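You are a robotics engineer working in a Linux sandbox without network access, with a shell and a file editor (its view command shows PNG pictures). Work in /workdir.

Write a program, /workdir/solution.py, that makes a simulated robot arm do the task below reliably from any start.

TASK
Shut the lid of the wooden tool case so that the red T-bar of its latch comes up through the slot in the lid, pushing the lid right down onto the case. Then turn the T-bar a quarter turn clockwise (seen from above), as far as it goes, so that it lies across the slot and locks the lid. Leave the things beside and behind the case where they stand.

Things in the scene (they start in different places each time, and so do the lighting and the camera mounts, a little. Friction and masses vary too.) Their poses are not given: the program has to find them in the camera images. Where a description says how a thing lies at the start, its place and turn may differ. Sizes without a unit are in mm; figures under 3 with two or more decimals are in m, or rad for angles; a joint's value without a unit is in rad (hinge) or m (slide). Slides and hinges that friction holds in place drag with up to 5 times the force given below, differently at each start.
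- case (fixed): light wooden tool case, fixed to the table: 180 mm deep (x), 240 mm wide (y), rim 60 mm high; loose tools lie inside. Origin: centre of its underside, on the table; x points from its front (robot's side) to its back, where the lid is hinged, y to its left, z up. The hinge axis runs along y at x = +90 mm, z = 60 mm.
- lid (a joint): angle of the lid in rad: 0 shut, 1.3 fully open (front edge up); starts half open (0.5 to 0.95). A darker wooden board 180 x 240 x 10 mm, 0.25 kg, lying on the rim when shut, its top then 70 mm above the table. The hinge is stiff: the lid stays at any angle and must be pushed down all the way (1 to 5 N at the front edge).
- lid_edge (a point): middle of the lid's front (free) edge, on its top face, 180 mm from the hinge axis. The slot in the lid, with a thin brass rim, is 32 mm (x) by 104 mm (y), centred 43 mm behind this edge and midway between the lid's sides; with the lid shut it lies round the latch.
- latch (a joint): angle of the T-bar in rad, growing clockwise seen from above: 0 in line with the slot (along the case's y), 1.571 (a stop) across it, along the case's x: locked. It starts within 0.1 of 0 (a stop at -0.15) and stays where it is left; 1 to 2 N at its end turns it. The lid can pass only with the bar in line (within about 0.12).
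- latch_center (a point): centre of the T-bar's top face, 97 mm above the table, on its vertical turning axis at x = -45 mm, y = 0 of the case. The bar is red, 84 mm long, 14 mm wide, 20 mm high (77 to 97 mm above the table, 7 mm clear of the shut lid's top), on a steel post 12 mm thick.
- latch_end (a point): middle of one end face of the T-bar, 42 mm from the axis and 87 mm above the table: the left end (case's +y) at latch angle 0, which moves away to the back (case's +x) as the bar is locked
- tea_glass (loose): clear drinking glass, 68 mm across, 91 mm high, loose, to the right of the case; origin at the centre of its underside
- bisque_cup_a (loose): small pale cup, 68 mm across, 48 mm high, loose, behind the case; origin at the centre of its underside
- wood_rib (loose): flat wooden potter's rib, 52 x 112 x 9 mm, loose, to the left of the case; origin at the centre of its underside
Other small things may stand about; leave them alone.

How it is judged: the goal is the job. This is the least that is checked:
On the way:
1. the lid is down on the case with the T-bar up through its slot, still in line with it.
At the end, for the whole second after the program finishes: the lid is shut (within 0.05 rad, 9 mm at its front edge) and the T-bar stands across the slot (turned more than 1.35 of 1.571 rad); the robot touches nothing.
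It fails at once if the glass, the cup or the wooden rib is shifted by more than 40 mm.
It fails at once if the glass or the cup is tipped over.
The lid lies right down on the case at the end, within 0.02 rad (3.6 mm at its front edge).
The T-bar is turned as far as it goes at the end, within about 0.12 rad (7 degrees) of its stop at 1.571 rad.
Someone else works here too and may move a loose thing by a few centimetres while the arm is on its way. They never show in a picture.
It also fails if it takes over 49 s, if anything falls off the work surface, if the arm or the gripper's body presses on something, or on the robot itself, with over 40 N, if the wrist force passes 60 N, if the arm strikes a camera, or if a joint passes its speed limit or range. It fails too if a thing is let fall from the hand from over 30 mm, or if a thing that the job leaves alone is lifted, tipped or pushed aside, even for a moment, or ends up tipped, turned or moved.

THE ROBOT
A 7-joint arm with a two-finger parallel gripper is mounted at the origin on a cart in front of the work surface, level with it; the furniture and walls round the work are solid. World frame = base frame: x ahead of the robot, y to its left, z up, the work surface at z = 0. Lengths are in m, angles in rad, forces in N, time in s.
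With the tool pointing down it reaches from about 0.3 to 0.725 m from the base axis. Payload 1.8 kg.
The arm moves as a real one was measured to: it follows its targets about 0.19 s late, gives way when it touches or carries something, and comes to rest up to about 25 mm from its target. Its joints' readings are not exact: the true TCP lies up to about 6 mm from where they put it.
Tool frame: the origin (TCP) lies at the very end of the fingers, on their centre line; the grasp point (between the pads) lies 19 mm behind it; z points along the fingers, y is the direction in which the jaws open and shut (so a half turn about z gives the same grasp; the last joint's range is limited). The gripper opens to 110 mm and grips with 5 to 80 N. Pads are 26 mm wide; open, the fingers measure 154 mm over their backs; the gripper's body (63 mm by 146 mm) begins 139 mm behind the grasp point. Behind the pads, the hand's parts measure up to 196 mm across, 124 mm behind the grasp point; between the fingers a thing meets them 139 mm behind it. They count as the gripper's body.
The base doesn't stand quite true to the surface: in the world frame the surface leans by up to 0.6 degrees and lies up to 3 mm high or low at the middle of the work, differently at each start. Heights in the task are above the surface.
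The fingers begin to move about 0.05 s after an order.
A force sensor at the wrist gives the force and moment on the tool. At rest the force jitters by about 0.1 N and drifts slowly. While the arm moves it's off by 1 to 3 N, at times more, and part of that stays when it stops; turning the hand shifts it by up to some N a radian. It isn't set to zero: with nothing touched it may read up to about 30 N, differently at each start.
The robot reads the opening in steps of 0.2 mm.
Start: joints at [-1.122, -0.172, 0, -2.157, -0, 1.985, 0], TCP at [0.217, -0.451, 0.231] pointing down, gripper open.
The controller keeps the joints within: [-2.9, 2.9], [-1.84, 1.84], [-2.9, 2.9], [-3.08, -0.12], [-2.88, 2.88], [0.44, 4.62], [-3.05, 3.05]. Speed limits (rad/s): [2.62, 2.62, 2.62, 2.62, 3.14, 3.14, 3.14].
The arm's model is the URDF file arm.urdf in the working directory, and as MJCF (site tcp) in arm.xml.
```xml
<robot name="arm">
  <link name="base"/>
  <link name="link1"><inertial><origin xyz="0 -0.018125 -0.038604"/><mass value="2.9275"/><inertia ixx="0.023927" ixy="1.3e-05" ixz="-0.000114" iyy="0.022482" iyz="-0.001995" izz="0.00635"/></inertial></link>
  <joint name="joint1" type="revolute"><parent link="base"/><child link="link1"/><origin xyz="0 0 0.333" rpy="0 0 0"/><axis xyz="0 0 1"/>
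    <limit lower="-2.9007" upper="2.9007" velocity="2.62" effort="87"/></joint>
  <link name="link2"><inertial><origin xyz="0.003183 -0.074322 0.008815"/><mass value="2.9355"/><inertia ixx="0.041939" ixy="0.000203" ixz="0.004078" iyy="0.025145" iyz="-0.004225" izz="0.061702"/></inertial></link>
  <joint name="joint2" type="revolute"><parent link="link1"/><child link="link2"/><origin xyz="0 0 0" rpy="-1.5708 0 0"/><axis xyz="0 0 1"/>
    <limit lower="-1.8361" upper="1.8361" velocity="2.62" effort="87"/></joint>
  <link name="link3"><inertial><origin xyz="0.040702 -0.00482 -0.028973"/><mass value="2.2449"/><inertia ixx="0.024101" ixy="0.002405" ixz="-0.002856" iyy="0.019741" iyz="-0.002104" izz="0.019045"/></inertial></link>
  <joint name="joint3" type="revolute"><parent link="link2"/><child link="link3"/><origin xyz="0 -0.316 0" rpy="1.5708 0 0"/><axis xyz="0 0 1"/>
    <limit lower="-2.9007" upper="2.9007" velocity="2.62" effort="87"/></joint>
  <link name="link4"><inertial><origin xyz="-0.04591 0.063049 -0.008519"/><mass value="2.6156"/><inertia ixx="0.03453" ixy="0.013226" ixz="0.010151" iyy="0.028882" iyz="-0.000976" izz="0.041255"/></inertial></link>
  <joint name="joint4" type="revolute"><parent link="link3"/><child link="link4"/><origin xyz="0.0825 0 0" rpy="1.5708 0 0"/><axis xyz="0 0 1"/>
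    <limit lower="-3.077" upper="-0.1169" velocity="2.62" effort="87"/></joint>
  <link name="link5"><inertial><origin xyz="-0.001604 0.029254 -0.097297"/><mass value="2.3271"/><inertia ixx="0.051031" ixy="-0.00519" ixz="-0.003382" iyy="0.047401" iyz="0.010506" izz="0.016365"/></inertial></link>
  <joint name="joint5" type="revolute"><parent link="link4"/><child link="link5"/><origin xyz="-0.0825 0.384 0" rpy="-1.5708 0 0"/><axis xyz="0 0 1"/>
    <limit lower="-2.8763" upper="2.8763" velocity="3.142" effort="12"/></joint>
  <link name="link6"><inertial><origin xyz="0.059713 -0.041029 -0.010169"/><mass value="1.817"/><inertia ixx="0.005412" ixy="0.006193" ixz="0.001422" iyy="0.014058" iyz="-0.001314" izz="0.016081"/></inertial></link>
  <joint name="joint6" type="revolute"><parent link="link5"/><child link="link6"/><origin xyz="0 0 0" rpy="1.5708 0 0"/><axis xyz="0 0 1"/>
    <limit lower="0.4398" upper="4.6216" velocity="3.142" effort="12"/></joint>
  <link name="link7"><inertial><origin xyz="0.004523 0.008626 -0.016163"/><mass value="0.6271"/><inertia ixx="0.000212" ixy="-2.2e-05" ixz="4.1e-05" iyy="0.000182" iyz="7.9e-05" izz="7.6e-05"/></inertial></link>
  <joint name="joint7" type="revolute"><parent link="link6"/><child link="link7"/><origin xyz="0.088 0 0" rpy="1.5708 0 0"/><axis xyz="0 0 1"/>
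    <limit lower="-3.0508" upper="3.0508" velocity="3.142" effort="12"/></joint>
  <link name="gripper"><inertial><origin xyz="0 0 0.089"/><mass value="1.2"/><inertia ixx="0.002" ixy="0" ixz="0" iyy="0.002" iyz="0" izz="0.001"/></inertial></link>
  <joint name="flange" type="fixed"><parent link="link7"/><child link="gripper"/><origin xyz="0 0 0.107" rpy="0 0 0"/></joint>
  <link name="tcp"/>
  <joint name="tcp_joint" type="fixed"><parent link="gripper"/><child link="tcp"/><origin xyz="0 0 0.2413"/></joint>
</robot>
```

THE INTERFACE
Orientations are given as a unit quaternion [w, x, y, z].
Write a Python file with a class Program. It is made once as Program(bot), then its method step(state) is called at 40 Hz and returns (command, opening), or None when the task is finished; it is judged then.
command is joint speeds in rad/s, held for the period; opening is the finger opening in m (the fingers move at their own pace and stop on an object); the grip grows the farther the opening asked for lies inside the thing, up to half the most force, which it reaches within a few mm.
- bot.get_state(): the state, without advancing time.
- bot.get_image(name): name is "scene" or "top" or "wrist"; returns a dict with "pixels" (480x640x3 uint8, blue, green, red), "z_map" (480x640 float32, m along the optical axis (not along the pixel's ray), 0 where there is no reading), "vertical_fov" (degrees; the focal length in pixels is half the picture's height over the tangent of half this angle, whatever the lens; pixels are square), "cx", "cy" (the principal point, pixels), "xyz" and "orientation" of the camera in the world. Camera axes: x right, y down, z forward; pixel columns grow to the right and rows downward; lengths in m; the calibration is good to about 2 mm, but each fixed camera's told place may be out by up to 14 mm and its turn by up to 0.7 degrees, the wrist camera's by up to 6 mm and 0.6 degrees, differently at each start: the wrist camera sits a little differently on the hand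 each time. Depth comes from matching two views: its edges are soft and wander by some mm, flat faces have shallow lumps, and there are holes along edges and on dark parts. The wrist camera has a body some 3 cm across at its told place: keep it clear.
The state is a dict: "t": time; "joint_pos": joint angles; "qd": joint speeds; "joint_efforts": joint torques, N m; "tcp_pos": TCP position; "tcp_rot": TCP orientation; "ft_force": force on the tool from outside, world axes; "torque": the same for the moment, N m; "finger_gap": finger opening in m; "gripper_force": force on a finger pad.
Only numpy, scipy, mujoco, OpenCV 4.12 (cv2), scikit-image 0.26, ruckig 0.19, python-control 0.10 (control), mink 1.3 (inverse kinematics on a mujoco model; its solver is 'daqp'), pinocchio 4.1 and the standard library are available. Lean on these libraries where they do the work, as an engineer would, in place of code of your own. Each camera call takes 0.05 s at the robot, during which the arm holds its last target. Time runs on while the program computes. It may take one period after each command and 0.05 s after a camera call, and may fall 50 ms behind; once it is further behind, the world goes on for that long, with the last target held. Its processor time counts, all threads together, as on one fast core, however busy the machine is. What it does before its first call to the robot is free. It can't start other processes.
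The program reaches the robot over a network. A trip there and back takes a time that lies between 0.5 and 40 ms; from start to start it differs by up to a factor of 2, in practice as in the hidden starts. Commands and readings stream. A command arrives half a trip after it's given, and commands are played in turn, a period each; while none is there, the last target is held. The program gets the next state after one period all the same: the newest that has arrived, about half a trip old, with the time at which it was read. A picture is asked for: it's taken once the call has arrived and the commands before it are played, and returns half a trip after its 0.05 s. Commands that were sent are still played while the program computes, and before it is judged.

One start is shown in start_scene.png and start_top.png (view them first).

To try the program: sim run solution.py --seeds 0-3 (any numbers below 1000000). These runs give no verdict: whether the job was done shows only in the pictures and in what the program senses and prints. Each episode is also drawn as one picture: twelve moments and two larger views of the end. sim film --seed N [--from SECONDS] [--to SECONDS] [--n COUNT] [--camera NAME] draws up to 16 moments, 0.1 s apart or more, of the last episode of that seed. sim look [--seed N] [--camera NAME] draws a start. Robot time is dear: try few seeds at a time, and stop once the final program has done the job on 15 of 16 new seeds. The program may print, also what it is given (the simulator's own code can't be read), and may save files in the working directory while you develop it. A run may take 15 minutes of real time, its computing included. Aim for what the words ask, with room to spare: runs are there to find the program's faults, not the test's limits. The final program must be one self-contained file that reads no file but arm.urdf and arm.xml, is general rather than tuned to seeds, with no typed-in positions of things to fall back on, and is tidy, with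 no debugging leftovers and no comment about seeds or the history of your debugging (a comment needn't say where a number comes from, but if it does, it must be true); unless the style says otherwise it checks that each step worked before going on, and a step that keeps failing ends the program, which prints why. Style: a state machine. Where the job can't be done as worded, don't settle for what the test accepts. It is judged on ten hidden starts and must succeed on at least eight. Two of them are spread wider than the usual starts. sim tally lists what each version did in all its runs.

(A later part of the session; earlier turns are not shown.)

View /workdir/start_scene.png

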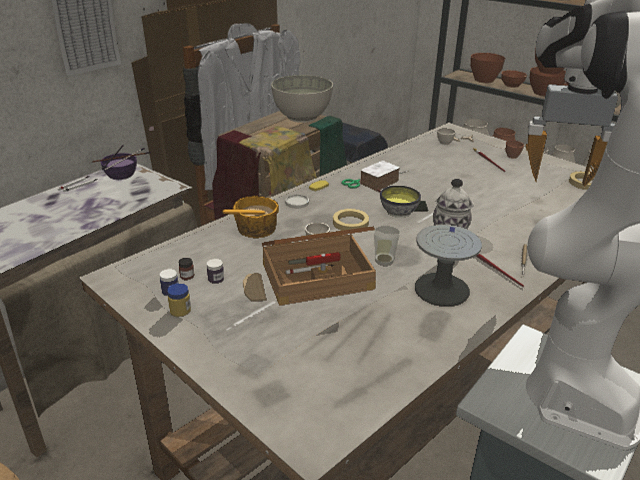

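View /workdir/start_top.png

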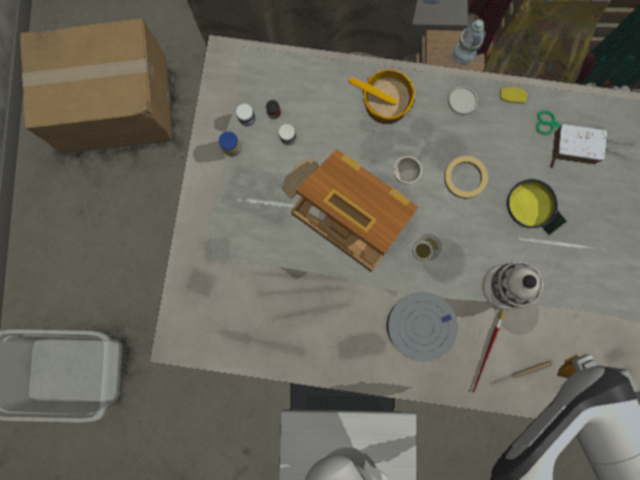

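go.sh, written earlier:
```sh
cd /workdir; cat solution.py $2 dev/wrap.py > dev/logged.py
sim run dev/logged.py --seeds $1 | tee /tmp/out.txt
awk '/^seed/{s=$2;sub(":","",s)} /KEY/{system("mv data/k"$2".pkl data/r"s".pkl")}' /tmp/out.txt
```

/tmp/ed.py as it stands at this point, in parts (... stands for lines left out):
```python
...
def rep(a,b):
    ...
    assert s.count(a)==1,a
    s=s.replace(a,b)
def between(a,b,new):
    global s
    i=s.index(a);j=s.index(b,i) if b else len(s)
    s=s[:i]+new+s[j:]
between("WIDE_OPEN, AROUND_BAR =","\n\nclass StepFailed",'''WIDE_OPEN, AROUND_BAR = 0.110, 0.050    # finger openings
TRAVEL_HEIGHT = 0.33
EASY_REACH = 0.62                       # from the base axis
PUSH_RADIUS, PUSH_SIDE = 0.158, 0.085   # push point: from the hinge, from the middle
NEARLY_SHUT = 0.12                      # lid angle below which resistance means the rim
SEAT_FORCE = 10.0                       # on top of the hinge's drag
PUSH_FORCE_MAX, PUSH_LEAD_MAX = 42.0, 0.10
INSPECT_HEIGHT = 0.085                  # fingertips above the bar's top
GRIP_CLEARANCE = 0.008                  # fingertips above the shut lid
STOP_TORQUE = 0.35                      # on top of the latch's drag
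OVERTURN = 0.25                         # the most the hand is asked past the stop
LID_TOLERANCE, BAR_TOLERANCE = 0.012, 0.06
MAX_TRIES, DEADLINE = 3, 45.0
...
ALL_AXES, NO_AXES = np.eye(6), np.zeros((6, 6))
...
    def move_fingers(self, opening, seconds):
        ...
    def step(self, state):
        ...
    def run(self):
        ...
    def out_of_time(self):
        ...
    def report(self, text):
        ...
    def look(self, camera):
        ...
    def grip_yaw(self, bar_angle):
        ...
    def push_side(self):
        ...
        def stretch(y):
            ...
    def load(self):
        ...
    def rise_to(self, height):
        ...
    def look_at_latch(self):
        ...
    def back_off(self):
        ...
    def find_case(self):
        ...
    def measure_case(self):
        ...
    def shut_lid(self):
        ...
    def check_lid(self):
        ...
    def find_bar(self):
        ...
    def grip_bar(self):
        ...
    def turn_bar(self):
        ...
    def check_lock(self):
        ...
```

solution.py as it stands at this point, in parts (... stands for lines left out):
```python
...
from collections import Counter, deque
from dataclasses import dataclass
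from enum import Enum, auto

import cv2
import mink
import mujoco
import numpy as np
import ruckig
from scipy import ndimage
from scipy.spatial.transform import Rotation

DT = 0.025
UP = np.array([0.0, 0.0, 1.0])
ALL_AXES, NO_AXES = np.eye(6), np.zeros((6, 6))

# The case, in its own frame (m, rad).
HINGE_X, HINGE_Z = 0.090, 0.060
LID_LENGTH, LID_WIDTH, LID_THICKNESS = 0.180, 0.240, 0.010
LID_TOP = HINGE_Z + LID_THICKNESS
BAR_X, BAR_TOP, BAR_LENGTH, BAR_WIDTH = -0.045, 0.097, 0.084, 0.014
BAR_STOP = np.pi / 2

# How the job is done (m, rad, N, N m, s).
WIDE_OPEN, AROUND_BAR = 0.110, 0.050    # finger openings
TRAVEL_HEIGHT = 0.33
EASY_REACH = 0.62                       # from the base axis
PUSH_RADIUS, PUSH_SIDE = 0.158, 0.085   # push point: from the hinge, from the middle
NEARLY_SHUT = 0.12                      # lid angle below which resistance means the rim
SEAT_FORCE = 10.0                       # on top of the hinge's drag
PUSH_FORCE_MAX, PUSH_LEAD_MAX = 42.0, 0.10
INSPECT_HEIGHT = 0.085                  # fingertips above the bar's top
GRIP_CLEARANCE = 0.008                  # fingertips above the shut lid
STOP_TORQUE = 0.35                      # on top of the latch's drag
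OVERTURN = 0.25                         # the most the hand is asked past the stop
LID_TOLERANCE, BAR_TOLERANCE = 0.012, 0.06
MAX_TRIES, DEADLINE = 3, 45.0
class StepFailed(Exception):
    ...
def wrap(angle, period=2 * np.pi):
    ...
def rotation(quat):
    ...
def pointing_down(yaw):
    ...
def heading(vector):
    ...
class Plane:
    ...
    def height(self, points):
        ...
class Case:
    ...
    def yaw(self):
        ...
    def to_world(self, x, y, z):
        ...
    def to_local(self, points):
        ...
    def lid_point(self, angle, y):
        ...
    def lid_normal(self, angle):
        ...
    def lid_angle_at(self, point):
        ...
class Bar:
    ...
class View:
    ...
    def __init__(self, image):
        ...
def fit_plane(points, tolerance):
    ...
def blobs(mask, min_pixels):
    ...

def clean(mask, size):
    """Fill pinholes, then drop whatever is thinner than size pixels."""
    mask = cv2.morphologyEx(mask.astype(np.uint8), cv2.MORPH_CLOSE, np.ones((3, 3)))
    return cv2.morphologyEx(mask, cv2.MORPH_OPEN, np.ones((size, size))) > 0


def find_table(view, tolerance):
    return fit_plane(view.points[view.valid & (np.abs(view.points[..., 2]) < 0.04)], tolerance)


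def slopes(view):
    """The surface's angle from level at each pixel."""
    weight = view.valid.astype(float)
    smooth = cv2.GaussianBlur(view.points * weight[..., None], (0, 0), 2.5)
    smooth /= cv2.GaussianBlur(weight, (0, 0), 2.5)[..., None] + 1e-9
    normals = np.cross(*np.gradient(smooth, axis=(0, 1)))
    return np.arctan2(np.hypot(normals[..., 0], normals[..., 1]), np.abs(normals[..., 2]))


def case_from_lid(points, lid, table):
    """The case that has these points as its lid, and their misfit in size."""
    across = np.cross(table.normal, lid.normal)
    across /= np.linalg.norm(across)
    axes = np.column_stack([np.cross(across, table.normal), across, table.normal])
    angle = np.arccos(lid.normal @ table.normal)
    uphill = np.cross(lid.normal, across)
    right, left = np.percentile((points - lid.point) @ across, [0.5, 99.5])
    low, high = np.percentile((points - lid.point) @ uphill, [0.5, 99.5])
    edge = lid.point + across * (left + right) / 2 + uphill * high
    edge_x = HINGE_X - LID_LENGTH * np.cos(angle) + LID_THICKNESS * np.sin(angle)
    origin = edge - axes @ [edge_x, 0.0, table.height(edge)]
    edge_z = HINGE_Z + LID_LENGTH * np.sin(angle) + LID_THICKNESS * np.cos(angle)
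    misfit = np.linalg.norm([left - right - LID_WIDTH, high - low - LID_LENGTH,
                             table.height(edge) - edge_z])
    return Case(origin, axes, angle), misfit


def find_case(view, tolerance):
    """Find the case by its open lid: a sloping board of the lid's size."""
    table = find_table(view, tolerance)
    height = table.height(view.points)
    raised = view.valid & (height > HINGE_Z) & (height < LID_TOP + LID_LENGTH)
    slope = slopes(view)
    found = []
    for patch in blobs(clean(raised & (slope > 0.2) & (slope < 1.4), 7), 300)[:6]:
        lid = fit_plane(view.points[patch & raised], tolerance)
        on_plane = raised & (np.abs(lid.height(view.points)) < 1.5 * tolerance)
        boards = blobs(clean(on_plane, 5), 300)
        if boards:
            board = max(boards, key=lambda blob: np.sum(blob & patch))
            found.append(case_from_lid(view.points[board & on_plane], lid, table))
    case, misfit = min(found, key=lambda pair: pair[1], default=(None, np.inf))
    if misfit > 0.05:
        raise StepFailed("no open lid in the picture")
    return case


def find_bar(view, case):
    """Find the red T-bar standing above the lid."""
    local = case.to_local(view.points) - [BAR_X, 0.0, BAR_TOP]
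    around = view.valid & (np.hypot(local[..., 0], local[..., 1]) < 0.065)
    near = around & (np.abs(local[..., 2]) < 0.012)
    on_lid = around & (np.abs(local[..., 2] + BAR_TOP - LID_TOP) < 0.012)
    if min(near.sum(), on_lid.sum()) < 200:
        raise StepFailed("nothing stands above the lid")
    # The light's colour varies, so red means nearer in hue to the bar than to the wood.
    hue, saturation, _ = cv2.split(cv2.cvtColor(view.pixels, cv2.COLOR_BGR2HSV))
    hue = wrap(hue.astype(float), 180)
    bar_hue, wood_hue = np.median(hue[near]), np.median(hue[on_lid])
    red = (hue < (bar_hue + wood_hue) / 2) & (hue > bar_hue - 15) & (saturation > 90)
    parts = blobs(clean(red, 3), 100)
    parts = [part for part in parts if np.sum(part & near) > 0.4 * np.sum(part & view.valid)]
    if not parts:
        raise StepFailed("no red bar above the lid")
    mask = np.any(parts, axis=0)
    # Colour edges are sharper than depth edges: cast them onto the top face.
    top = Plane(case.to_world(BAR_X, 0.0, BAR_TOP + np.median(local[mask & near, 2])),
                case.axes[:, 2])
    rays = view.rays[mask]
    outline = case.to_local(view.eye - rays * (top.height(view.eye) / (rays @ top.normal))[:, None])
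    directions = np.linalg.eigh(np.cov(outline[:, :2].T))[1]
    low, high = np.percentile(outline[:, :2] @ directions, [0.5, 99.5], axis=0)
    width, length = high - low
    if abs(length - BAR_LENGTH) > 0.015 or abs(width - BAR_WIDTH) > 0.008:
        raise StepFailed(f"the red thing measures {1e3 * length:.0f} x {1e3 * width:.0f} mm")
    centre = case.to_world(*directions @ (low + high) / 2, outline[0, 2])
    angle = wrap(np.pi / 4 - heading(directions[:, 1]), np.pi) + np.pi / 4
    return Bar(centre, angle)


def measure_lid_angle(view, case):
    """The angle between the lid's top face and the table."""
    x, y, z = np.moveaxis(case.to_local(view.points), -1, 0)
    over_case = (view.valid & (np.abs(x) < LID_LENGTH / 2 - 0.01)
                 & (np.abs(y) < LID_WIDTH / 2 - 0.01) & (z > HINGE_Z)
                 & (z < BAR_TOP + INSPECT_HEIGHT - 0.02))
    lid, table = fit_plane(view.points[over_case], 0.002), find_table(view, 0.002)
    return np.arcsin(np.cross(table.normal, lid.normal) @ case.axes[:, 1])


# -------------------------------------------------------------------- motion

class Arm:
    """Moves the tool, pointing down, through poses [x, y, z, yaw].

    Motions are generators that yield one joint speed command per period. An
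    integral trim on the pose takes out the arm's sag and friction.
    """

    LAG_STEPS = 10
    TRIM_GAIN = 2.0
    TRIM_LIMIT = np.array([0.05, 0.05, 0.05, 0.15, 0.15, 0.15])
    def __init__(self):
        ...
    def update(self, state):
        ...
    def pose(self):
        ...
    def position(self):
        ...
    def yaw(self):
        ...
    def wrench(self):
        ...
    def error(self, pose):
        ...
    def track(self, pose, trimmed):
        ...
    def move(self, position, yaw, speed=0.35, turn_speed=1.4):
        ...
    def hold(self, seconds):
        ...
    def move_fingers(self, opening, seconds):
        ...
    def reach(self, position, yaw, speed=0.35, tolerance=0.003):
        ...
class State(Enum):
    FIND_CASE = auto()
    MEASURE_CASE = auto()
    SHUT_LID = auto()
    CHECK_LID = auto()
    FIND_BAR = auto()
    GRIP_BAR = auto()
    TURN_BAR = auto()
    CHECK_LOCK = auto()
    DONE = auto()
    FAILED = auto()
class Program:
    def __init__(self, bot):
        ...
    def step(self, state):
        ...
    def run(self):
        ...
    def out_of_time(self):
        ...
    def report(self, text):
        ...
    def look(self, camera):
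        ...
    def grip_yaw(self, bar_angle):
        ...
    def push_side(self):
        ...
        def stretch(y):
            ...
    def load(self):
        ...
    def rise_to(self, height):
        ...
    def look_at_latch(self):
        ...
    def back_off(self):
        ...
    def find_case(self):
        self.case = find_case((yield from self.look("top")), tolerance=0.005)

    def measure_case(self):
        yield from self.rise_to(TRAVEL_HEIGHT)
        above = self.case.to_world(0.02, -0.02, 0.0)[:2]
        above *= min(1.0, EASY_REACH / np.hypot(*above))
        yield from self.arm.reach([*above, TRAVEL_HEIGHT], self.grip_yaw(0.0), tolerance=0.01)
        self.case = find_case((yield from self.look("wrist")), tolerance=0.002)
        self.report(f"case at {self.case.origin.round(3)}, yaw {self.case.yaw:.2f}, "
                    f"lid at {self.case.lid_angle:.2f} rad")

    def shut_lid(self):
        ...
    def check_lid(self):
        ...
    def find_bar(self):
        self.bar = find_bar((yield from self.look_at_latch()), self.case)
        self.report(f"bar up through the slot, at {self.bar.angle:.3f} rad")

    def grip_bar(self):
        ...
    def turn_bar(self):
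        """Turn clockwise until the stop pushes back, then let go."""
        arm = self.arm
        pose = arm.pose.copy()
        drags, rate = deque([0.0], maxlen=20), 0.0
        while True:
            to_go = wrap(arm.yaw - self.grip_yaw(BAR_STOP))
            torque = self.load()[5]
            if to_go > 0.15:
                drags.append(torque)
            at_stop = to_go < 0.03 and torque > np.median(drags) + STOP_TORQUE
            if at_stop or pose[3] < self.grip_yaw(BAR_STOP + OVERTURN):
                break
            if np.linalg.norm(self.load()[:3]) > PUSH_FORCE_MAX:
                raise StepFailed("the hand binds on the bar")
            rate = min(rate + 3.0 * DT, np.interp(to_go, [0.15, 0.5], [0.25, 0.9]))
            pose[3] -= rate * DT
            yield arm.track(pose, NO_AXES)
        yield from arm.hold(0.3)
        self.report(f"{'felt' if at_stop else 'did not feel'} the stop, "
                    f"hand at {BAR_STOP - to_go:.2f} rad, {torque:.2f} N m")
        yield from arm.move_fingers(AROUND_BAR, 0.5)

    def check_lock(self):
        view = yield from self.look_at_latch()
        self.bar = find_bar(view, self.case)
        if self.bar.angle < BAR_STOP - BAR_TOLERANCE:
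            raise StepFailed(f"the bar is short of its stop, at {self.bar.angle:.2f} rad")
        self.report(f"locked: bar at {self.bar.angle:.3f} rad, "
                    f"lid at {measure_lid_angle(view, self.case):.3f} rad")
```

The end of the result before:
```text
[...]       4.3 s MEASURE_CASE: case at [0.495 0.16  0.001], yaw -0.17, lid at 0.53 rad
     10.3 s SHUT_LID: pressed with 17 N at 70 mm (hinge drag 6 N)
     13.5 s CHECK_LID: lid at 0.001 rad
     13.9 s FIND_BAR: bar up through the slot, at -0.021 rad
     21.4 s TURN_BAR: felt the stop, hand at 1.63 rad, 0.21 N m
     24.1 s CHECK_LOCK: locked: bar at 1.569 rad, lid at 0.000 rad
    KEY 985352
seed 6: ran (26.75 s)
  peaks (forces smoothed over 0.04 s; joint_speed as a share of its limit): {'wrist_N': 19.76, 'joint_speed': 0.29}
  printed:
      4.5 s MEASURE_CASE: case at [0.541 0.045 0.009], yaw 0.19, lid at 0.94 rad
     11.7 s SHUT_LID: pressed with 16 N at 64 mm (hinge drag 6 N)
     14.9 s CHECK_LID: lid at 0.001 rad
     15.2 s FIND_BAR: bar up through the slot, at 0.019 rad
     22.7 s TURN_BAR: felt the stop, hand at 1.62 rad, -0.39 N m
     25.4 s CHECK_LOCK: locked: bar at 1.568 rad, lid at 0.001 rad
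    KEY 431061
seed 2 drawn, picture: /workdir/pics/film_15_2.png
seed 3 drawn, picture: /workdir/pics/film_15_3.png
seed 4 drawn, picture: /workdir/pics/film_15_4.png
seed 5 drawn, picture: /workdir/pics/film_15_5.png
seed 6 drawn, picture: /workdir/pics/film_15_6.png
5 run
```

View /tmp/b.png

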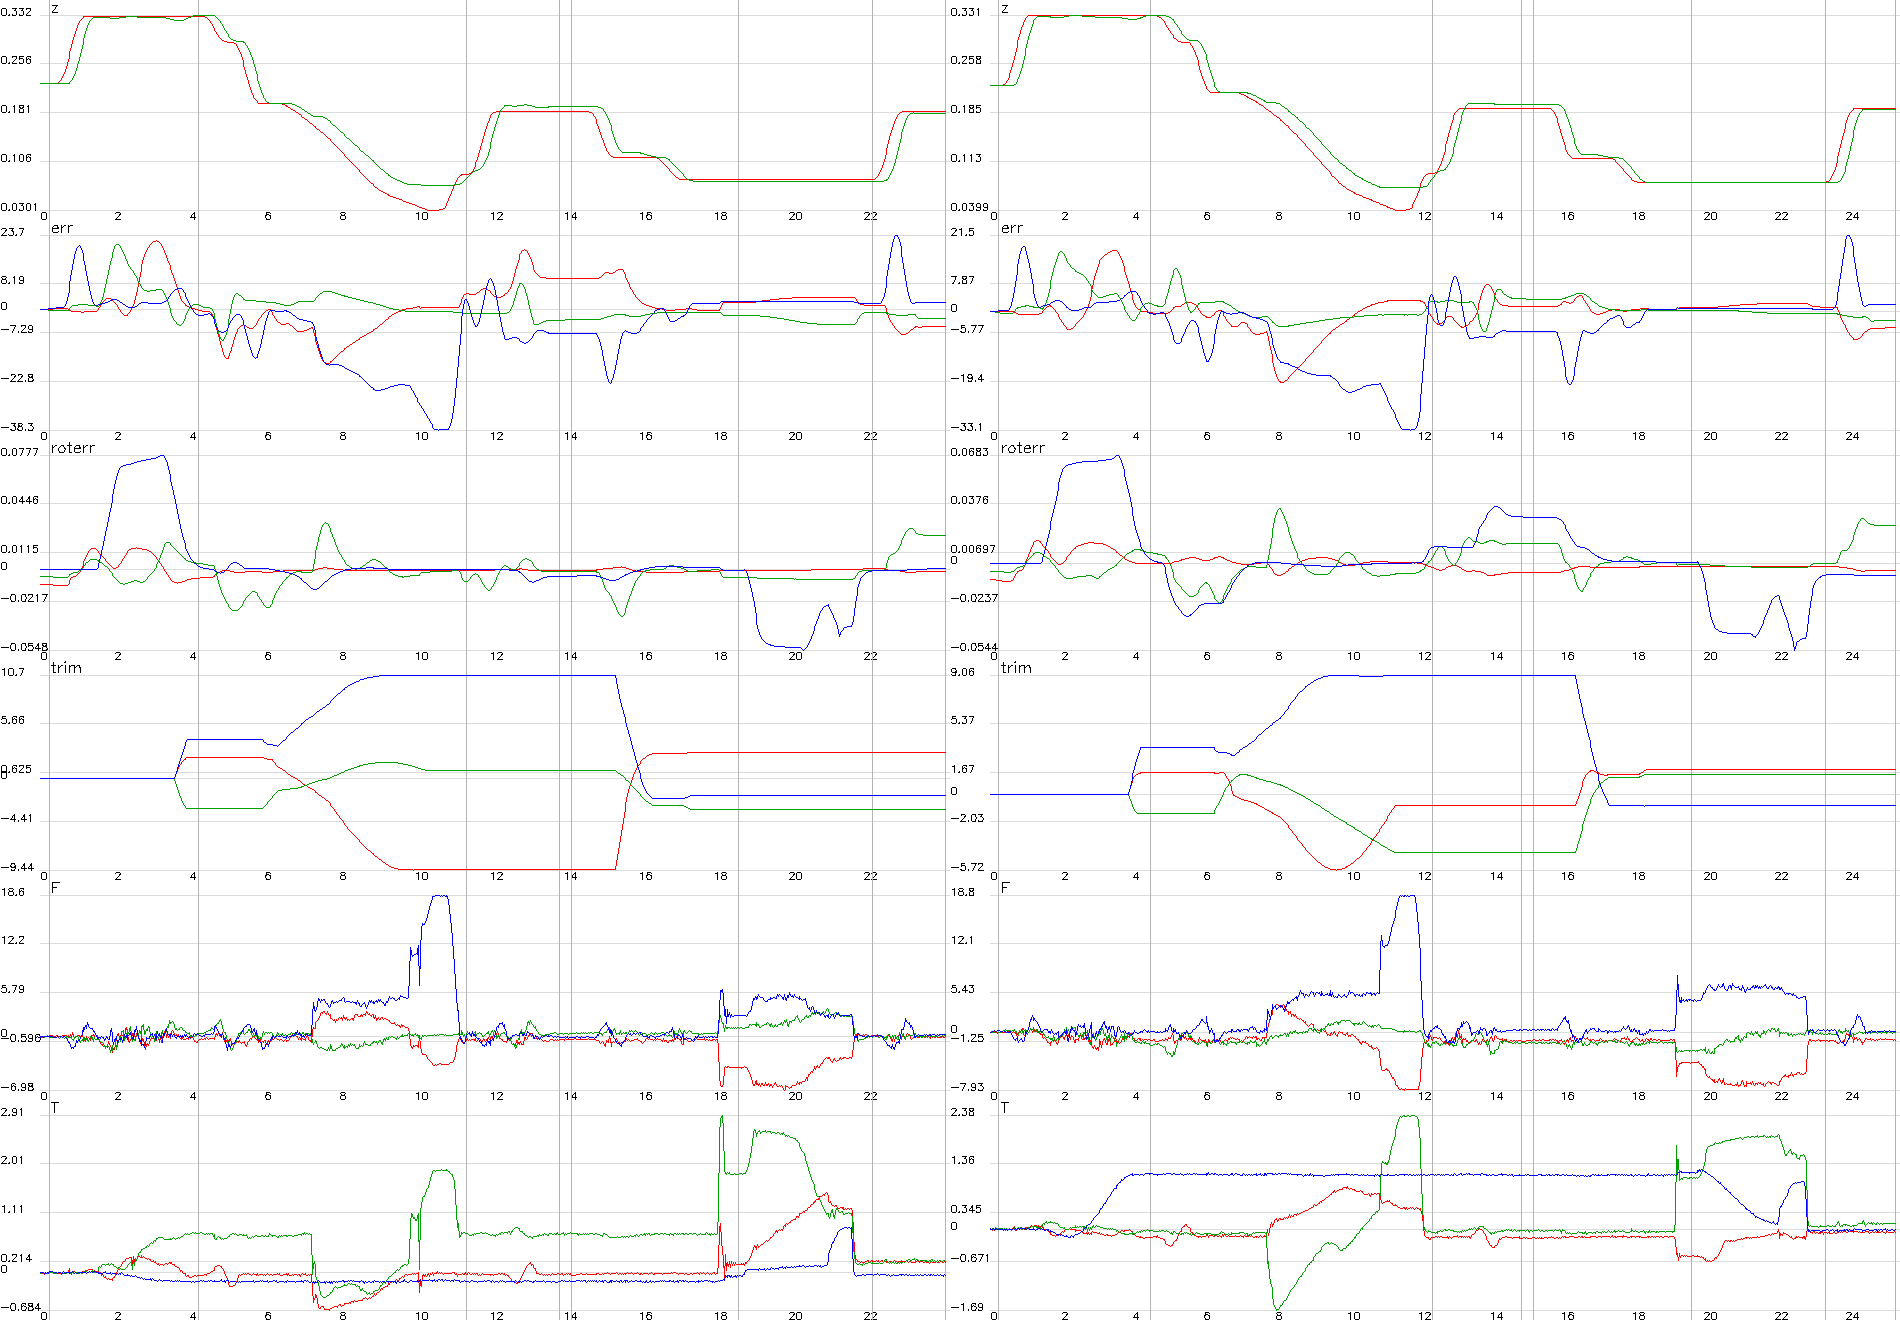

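```bash
cd /workdir; python3 -c "
import solution as S,pickle,numpy as np
L,I=pickle.load(open('data/r2.pkl','rb'))
c=S.find_case(S.View(I[1][1]),.002)
for l in L[::2]:
    if 9.4<l['t']<10.5: print(round(l['t'],2),(1e3*c.to_local(l['tcp_pos'])).round(1),((l['ft_force']-L[250]['ft_force'])@c.axes).round(1),l['finger_gap'])
"
for s in $(seq 100 159); do echo $s $(sim look --seed $s --camera top|cut -d' ' -f2); done > /tmp/l.txt
python3 -c "
import cv2,numpy as np
T=[]
for l in open('/tmp/l.txt'):
    s,p=l.split();i=cv2.resize(cv2.imread(p)[90:390,160:480],(200,188));cv2.putText(i,s,(2,15),0,.5,(0,255,255));T.append(i)
cv2.imwrite('/tmp/t.png',np.vstack([np.hstack(T[i:i+10]) for i in range(0,60,10)]))"
```

View /tmp/t.png

```text
9.43 [-67.5 -84.6  80.5] [2.3 0.4 5.1] 0.00043
9.47 [-67.7 -84.6  78.9] [2.4 0.3 4.9] 0.00043
9.53 [-67.9 -84.6  77.4] [ 2.1 -0.1  4.7] 0.00043
9.57 [-68.1 -84.6  76.1] [2.2 0.1 4.9] 0.00043
9.62 [-68.2 -84.6  74.9] [1.8 0.3 5.3] 0.00043
9.68 [-68.3 -84.6  73.8] [1.9 0.6 5.2] 0.00043
9.72 [-68.4 -84.6  72.7] [2.1 0.3 5. ] 0.00043
9.78 [-68.5 -84.6  71.7] [1.7 0.3 5.1] 0.00043
9.82 [-68.6 -84.5  70.6] [1.8 0.4 4.9] 0.00043
9.88 [-68.7 -84.5  69.6] [1.  0.3 7.9] 0.00043
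9.93 [-68.6 -84.5  69.4] [-0.6 -0.6 11. ] 0.00043
9.97 [-68.6 -84.5  69.4] [-0.3 -0.5 10.5] 0.00043
10.03 [-68.6 -84.5  69.4] [-0.4 -0.2 10.8] 0.00043
10.07 [-68.6 -84.5  69.4] [-0.4 -0.4 10.8] 0.00043
10.12 [-68.6 -84.5  69.4] [-0.6 -0.5 11.9] 0.00043
10.18 [-68.2 -84.4  69.2] [-0.3 -0.7 11. ] 0.00043
10.22 [-68.2 -84.5  69. ] [-1.4 -0.8 14.8] 0.00043
10.28 [-68.2 -84.4  69. ] [-1.4 -0.8 14.7] 0.00043
10.32 [-68.2 -84.4  69. ] [-1.5 -0.9 15.2] 0.00043
10.38 [-68.2 -84.4  68.9] [-2.  -0.9 16.2] 0.00043
10.43 [-68.2 -84.4  68.9] [-2.3 -1.  17.4] 0.00043
10.47 [-68.2 -84.4  68.8] [-2.5 -1.2 18. ] 0.00043
```

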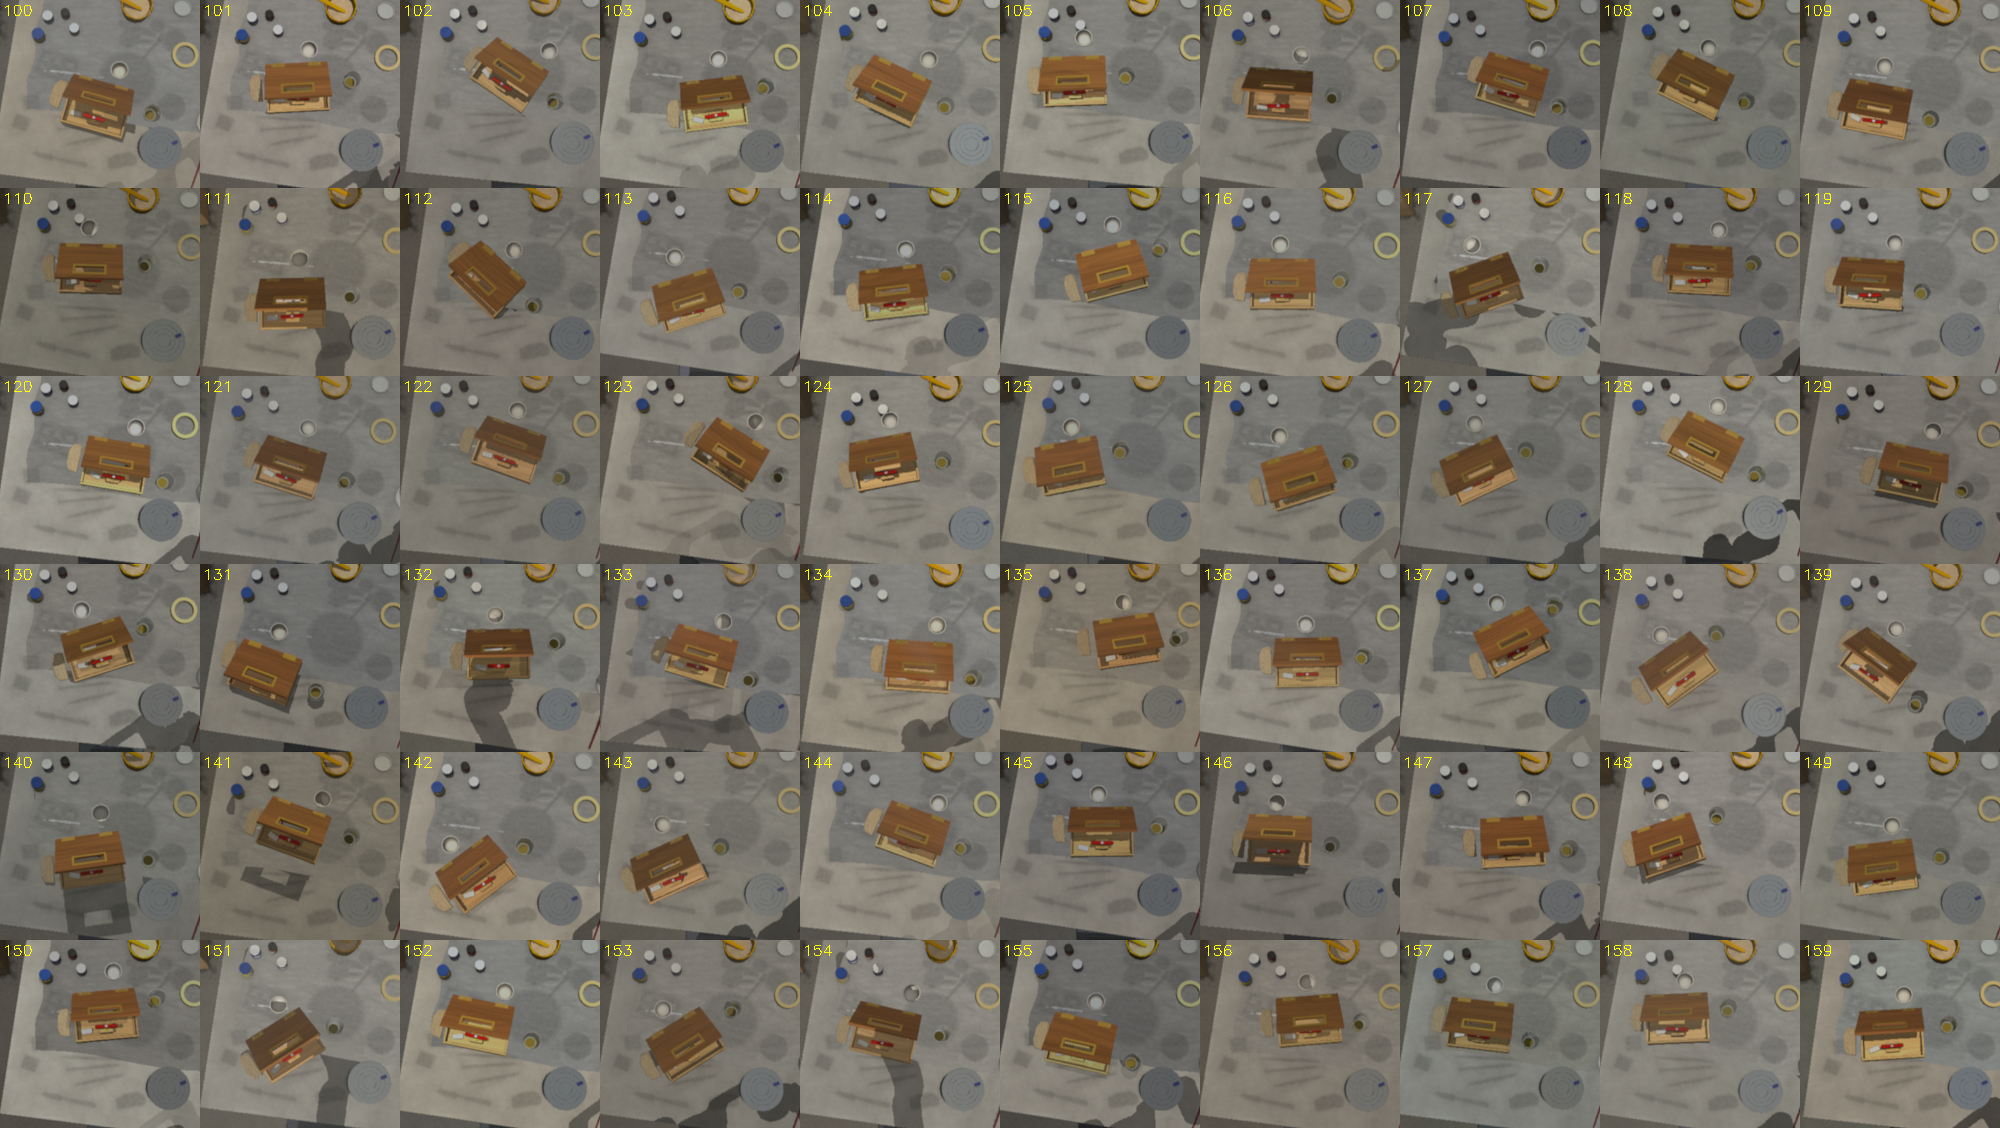

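```bash
cd /workdir; cat > /tmp/ed2.py <<'E'
exec(open('/tmp/ed.py').read().split('between("WIDE')[0])
rep('''def case_from_lid(''','''def extent(values):
    """The range of a board's points along one axis, without thin offshoots."""
    bins = ((values - values.min()) / 0.005).astype(int)
    density = np.bincount(bins)[bins]
    return np.percentile(values[density > 0.2 * np.median(density)], [0.5, 99.5])


def case_from_lid(''')
rep("np.percentile((points - lid.point) @ across, [0.5, 99.5])","extent((points - lid.point) @ across)")
rep("np.percentile((points - lid.point) @ uphill, [0.5, 99.5])","extent((points - lid.point) @ uphill)")
rep("EASY_REACH = 0.62","EASY_REACH = 0.66")
rep("from scipy import ndimage\n","")
rep("deque([0.0], maxlen=20)","deque([0.0], maxlen=9)")
rep('''"{'felt' if at_stop else 'did not feel'} the stop, "
                    f"hand at {BAR_STOP - to_go:.2f} rad, {torque:.2f} N m")''','''"{'felt' if at_stop else 'did not feel'} the stop, "
                    f"hand at {BAR_STOP - to_go:.2f} rad")''')
rep("Motions are generators that yield one joint speed command per period. An\n    integral trim on the pose takes out the arm's sag and friction.","Motions are generators that yield one joint speed command per period. Where\n    accuracy matters, an integral trim takes out the arm's sag and friction.")
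rep("    outline = case.to_local(view.eye - rays * (top.height(view.eye) / (rays @ top.normal))[:, None])","    depths = -top.height(view.eye) / (rays @ top.normal)\n    outline = case.to_local(view.eye + rays * depths[:, None])")
s=s.replace("def find_case(view","def locate_case(view").replace("= find_case(","= locate_case(").replace("def find_bar(view","def locate_bar(view").replace("= find_bar(","= locate_bar(").replace("find_table","locate_table")
open('solution.py','w').write(s)
E
python3 /tmp/ed2.py
cat > dev/f1.py <<'E'

_Q=Program
class Program(_Q):
    n=0
    def shut_lid(s):
        global SEAT_FORCE
        SEAT_FORCE=-5 if s.n==0 else 10; s.n+=1
        yield from super().shut_lid()
E
cat > dev/f2.py <<'E'

_Q=Program
class Program(_Q):
    n=0
    def turn_bar(s):
        global OVERTURN
        OVERTURN=-.4 if s.n==0 else .25; s.n+=1
        yield from super().turn_bar()
E
bash dev/go.sh 112 dev/f1.py; bash dev/go.sh 142 dev/f2.py; bash dev/go.sh 102; bash dev/go.sh 132; python3 dev/pl.py 112 102 132
```

View /tmp/a.png

```text
seed 112: ran (34.93 s, 0.18 s of it while the program computed)
  peaks (forces smoothed over 0.04 s; joint_speed as a share of its limit): {'wrist_N': 27.8, 'joint_speed': 0.35}
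  printed:
      4.2 s MEASURE_CASE: case at [0.588 0.143 0.002], yaw -0.77, lid at 0.53 rad
      9.3 s SHUT_LID: pressed with 5 N at 78 mm (hinge drag 6 N)
     12.4 s CHECK_LID: lid at 0.074 rad
     12.4 s CHECK_LID: the lid is not right down; trying again
     18.4 s SHUT_LID: pressed with 26 N at 65 mm (hinge drag 6 N)
     21.7 s CHECK_LID: lid at 0.001 rad
     22.0 s FIND_BAR: bar up through the slot, at -0.005 rad
     30.8 s TURN_BAR: felt the stop, hand at 1.62 rad
     33.5 s CHECK_LOCK: locked: bar at 1.570 rad, lid at 0.000 rad
    KEY 757516
seed 112 drawn, picture: /workdir/pics/film_16_112.png
1 run
seed 142: ran (35.41 s, 0.05 s of it while the program computed)
  peaks (forces smoothed over 0.04 s; joint_speed as a share of its limit): {'wrist_N': 19.25, 'joint_speed': 0.29}
  printed:
      4.9 s MEASURE_CASE: case at [0.464 0.134 0.002], yaw 0.64, lid at 0.84 rad
     11.4 s SHUT_LID: pressed with 15 N at 69 mm (hinge drag 5 N)
     14.6 s CHECK_LID: lid at 0.000 rad
     14.9 s FIND_BAR: bar up through the slot, at 0.060 rad
     21.4 s TURN_BAR: did not feel the stop, hand at 0.96 rad
     24.1 s CHECK_LOCK: the bar is short of its stop, at 1.16 rad; trying again
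     24.4 s FIND_BAR: bar up through the slot, at 1.161 rad
     31.3 s TURN_BAR: felt the stop, hand at 1.60 rad
     34.0 s CHECK_LOCK: locked: bar at 1.570 rad, lid at -0.000 rad
    KEY 452239
seed 142 drawn, picture: /workdir/pics/film_17_142.png
1 run
seed 102: ran (26.62 s, 0.07 s of it while the program computed)
  peaks (forces smoothed over 0.04 s; joint_speed as a share of its limit): {'wrist_N': 18.35, 'joint_speed': 0.35}
  printed:
      4.0 s MEASURE_CASE: case at [ 0.621  0.059 -0.004], yaw -0.64, lid at 0.81 rad
     10.3 s SHUT_LID: pressed with 16 N at 73 mm (hinge drag 6 N)
     13.5 s CHECK_LID: lid at 0.000 rad
     13.8 s FIND_BAR: bar up through the slot, at -0.009 rad
     22.5 s TURN_BAR: felt the stop, hand at 1.60 rad
     25.2 s CHECK_LOCK: locked: bar at 1.571 rad, lid at -0.000 rad
    KEY 165218
seed 102 drawn, picture: /workdir/pics/film_18_102.png
1 run
seed 132: ran (26.51 s, 0.13 s of it while the program computed)
  peaks (forces smoothed over 0.04 s; joint_speed as a share of its limit): {'wrist_N': 19.28, 'joint_speed': 0.29}
  printed:
      4.5 s MEASURE_CASE: case at [0.557 0.062 0.007], yaw 0.04, lid at 0.88 rad
     11.6 s SHUT_LID: pressed with 16 N at 66 mm (hinge drag 6 N)
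     14.8 s CHECK_LID: lid at 0.000 rad
     15.2 s FIND_BAR: bar up through the slot, at 0.019 rad
     22.4 s TURN_BAR: felt the stop, hand at 1.60 rad
     25.1 s CHECK_LOCK: locked: bar at 1.568 rad, lid at -0.000 rad
    KEY 418712
seed 132 drawn, picture: /workdir/pics/film_19_132.png
1 run
```

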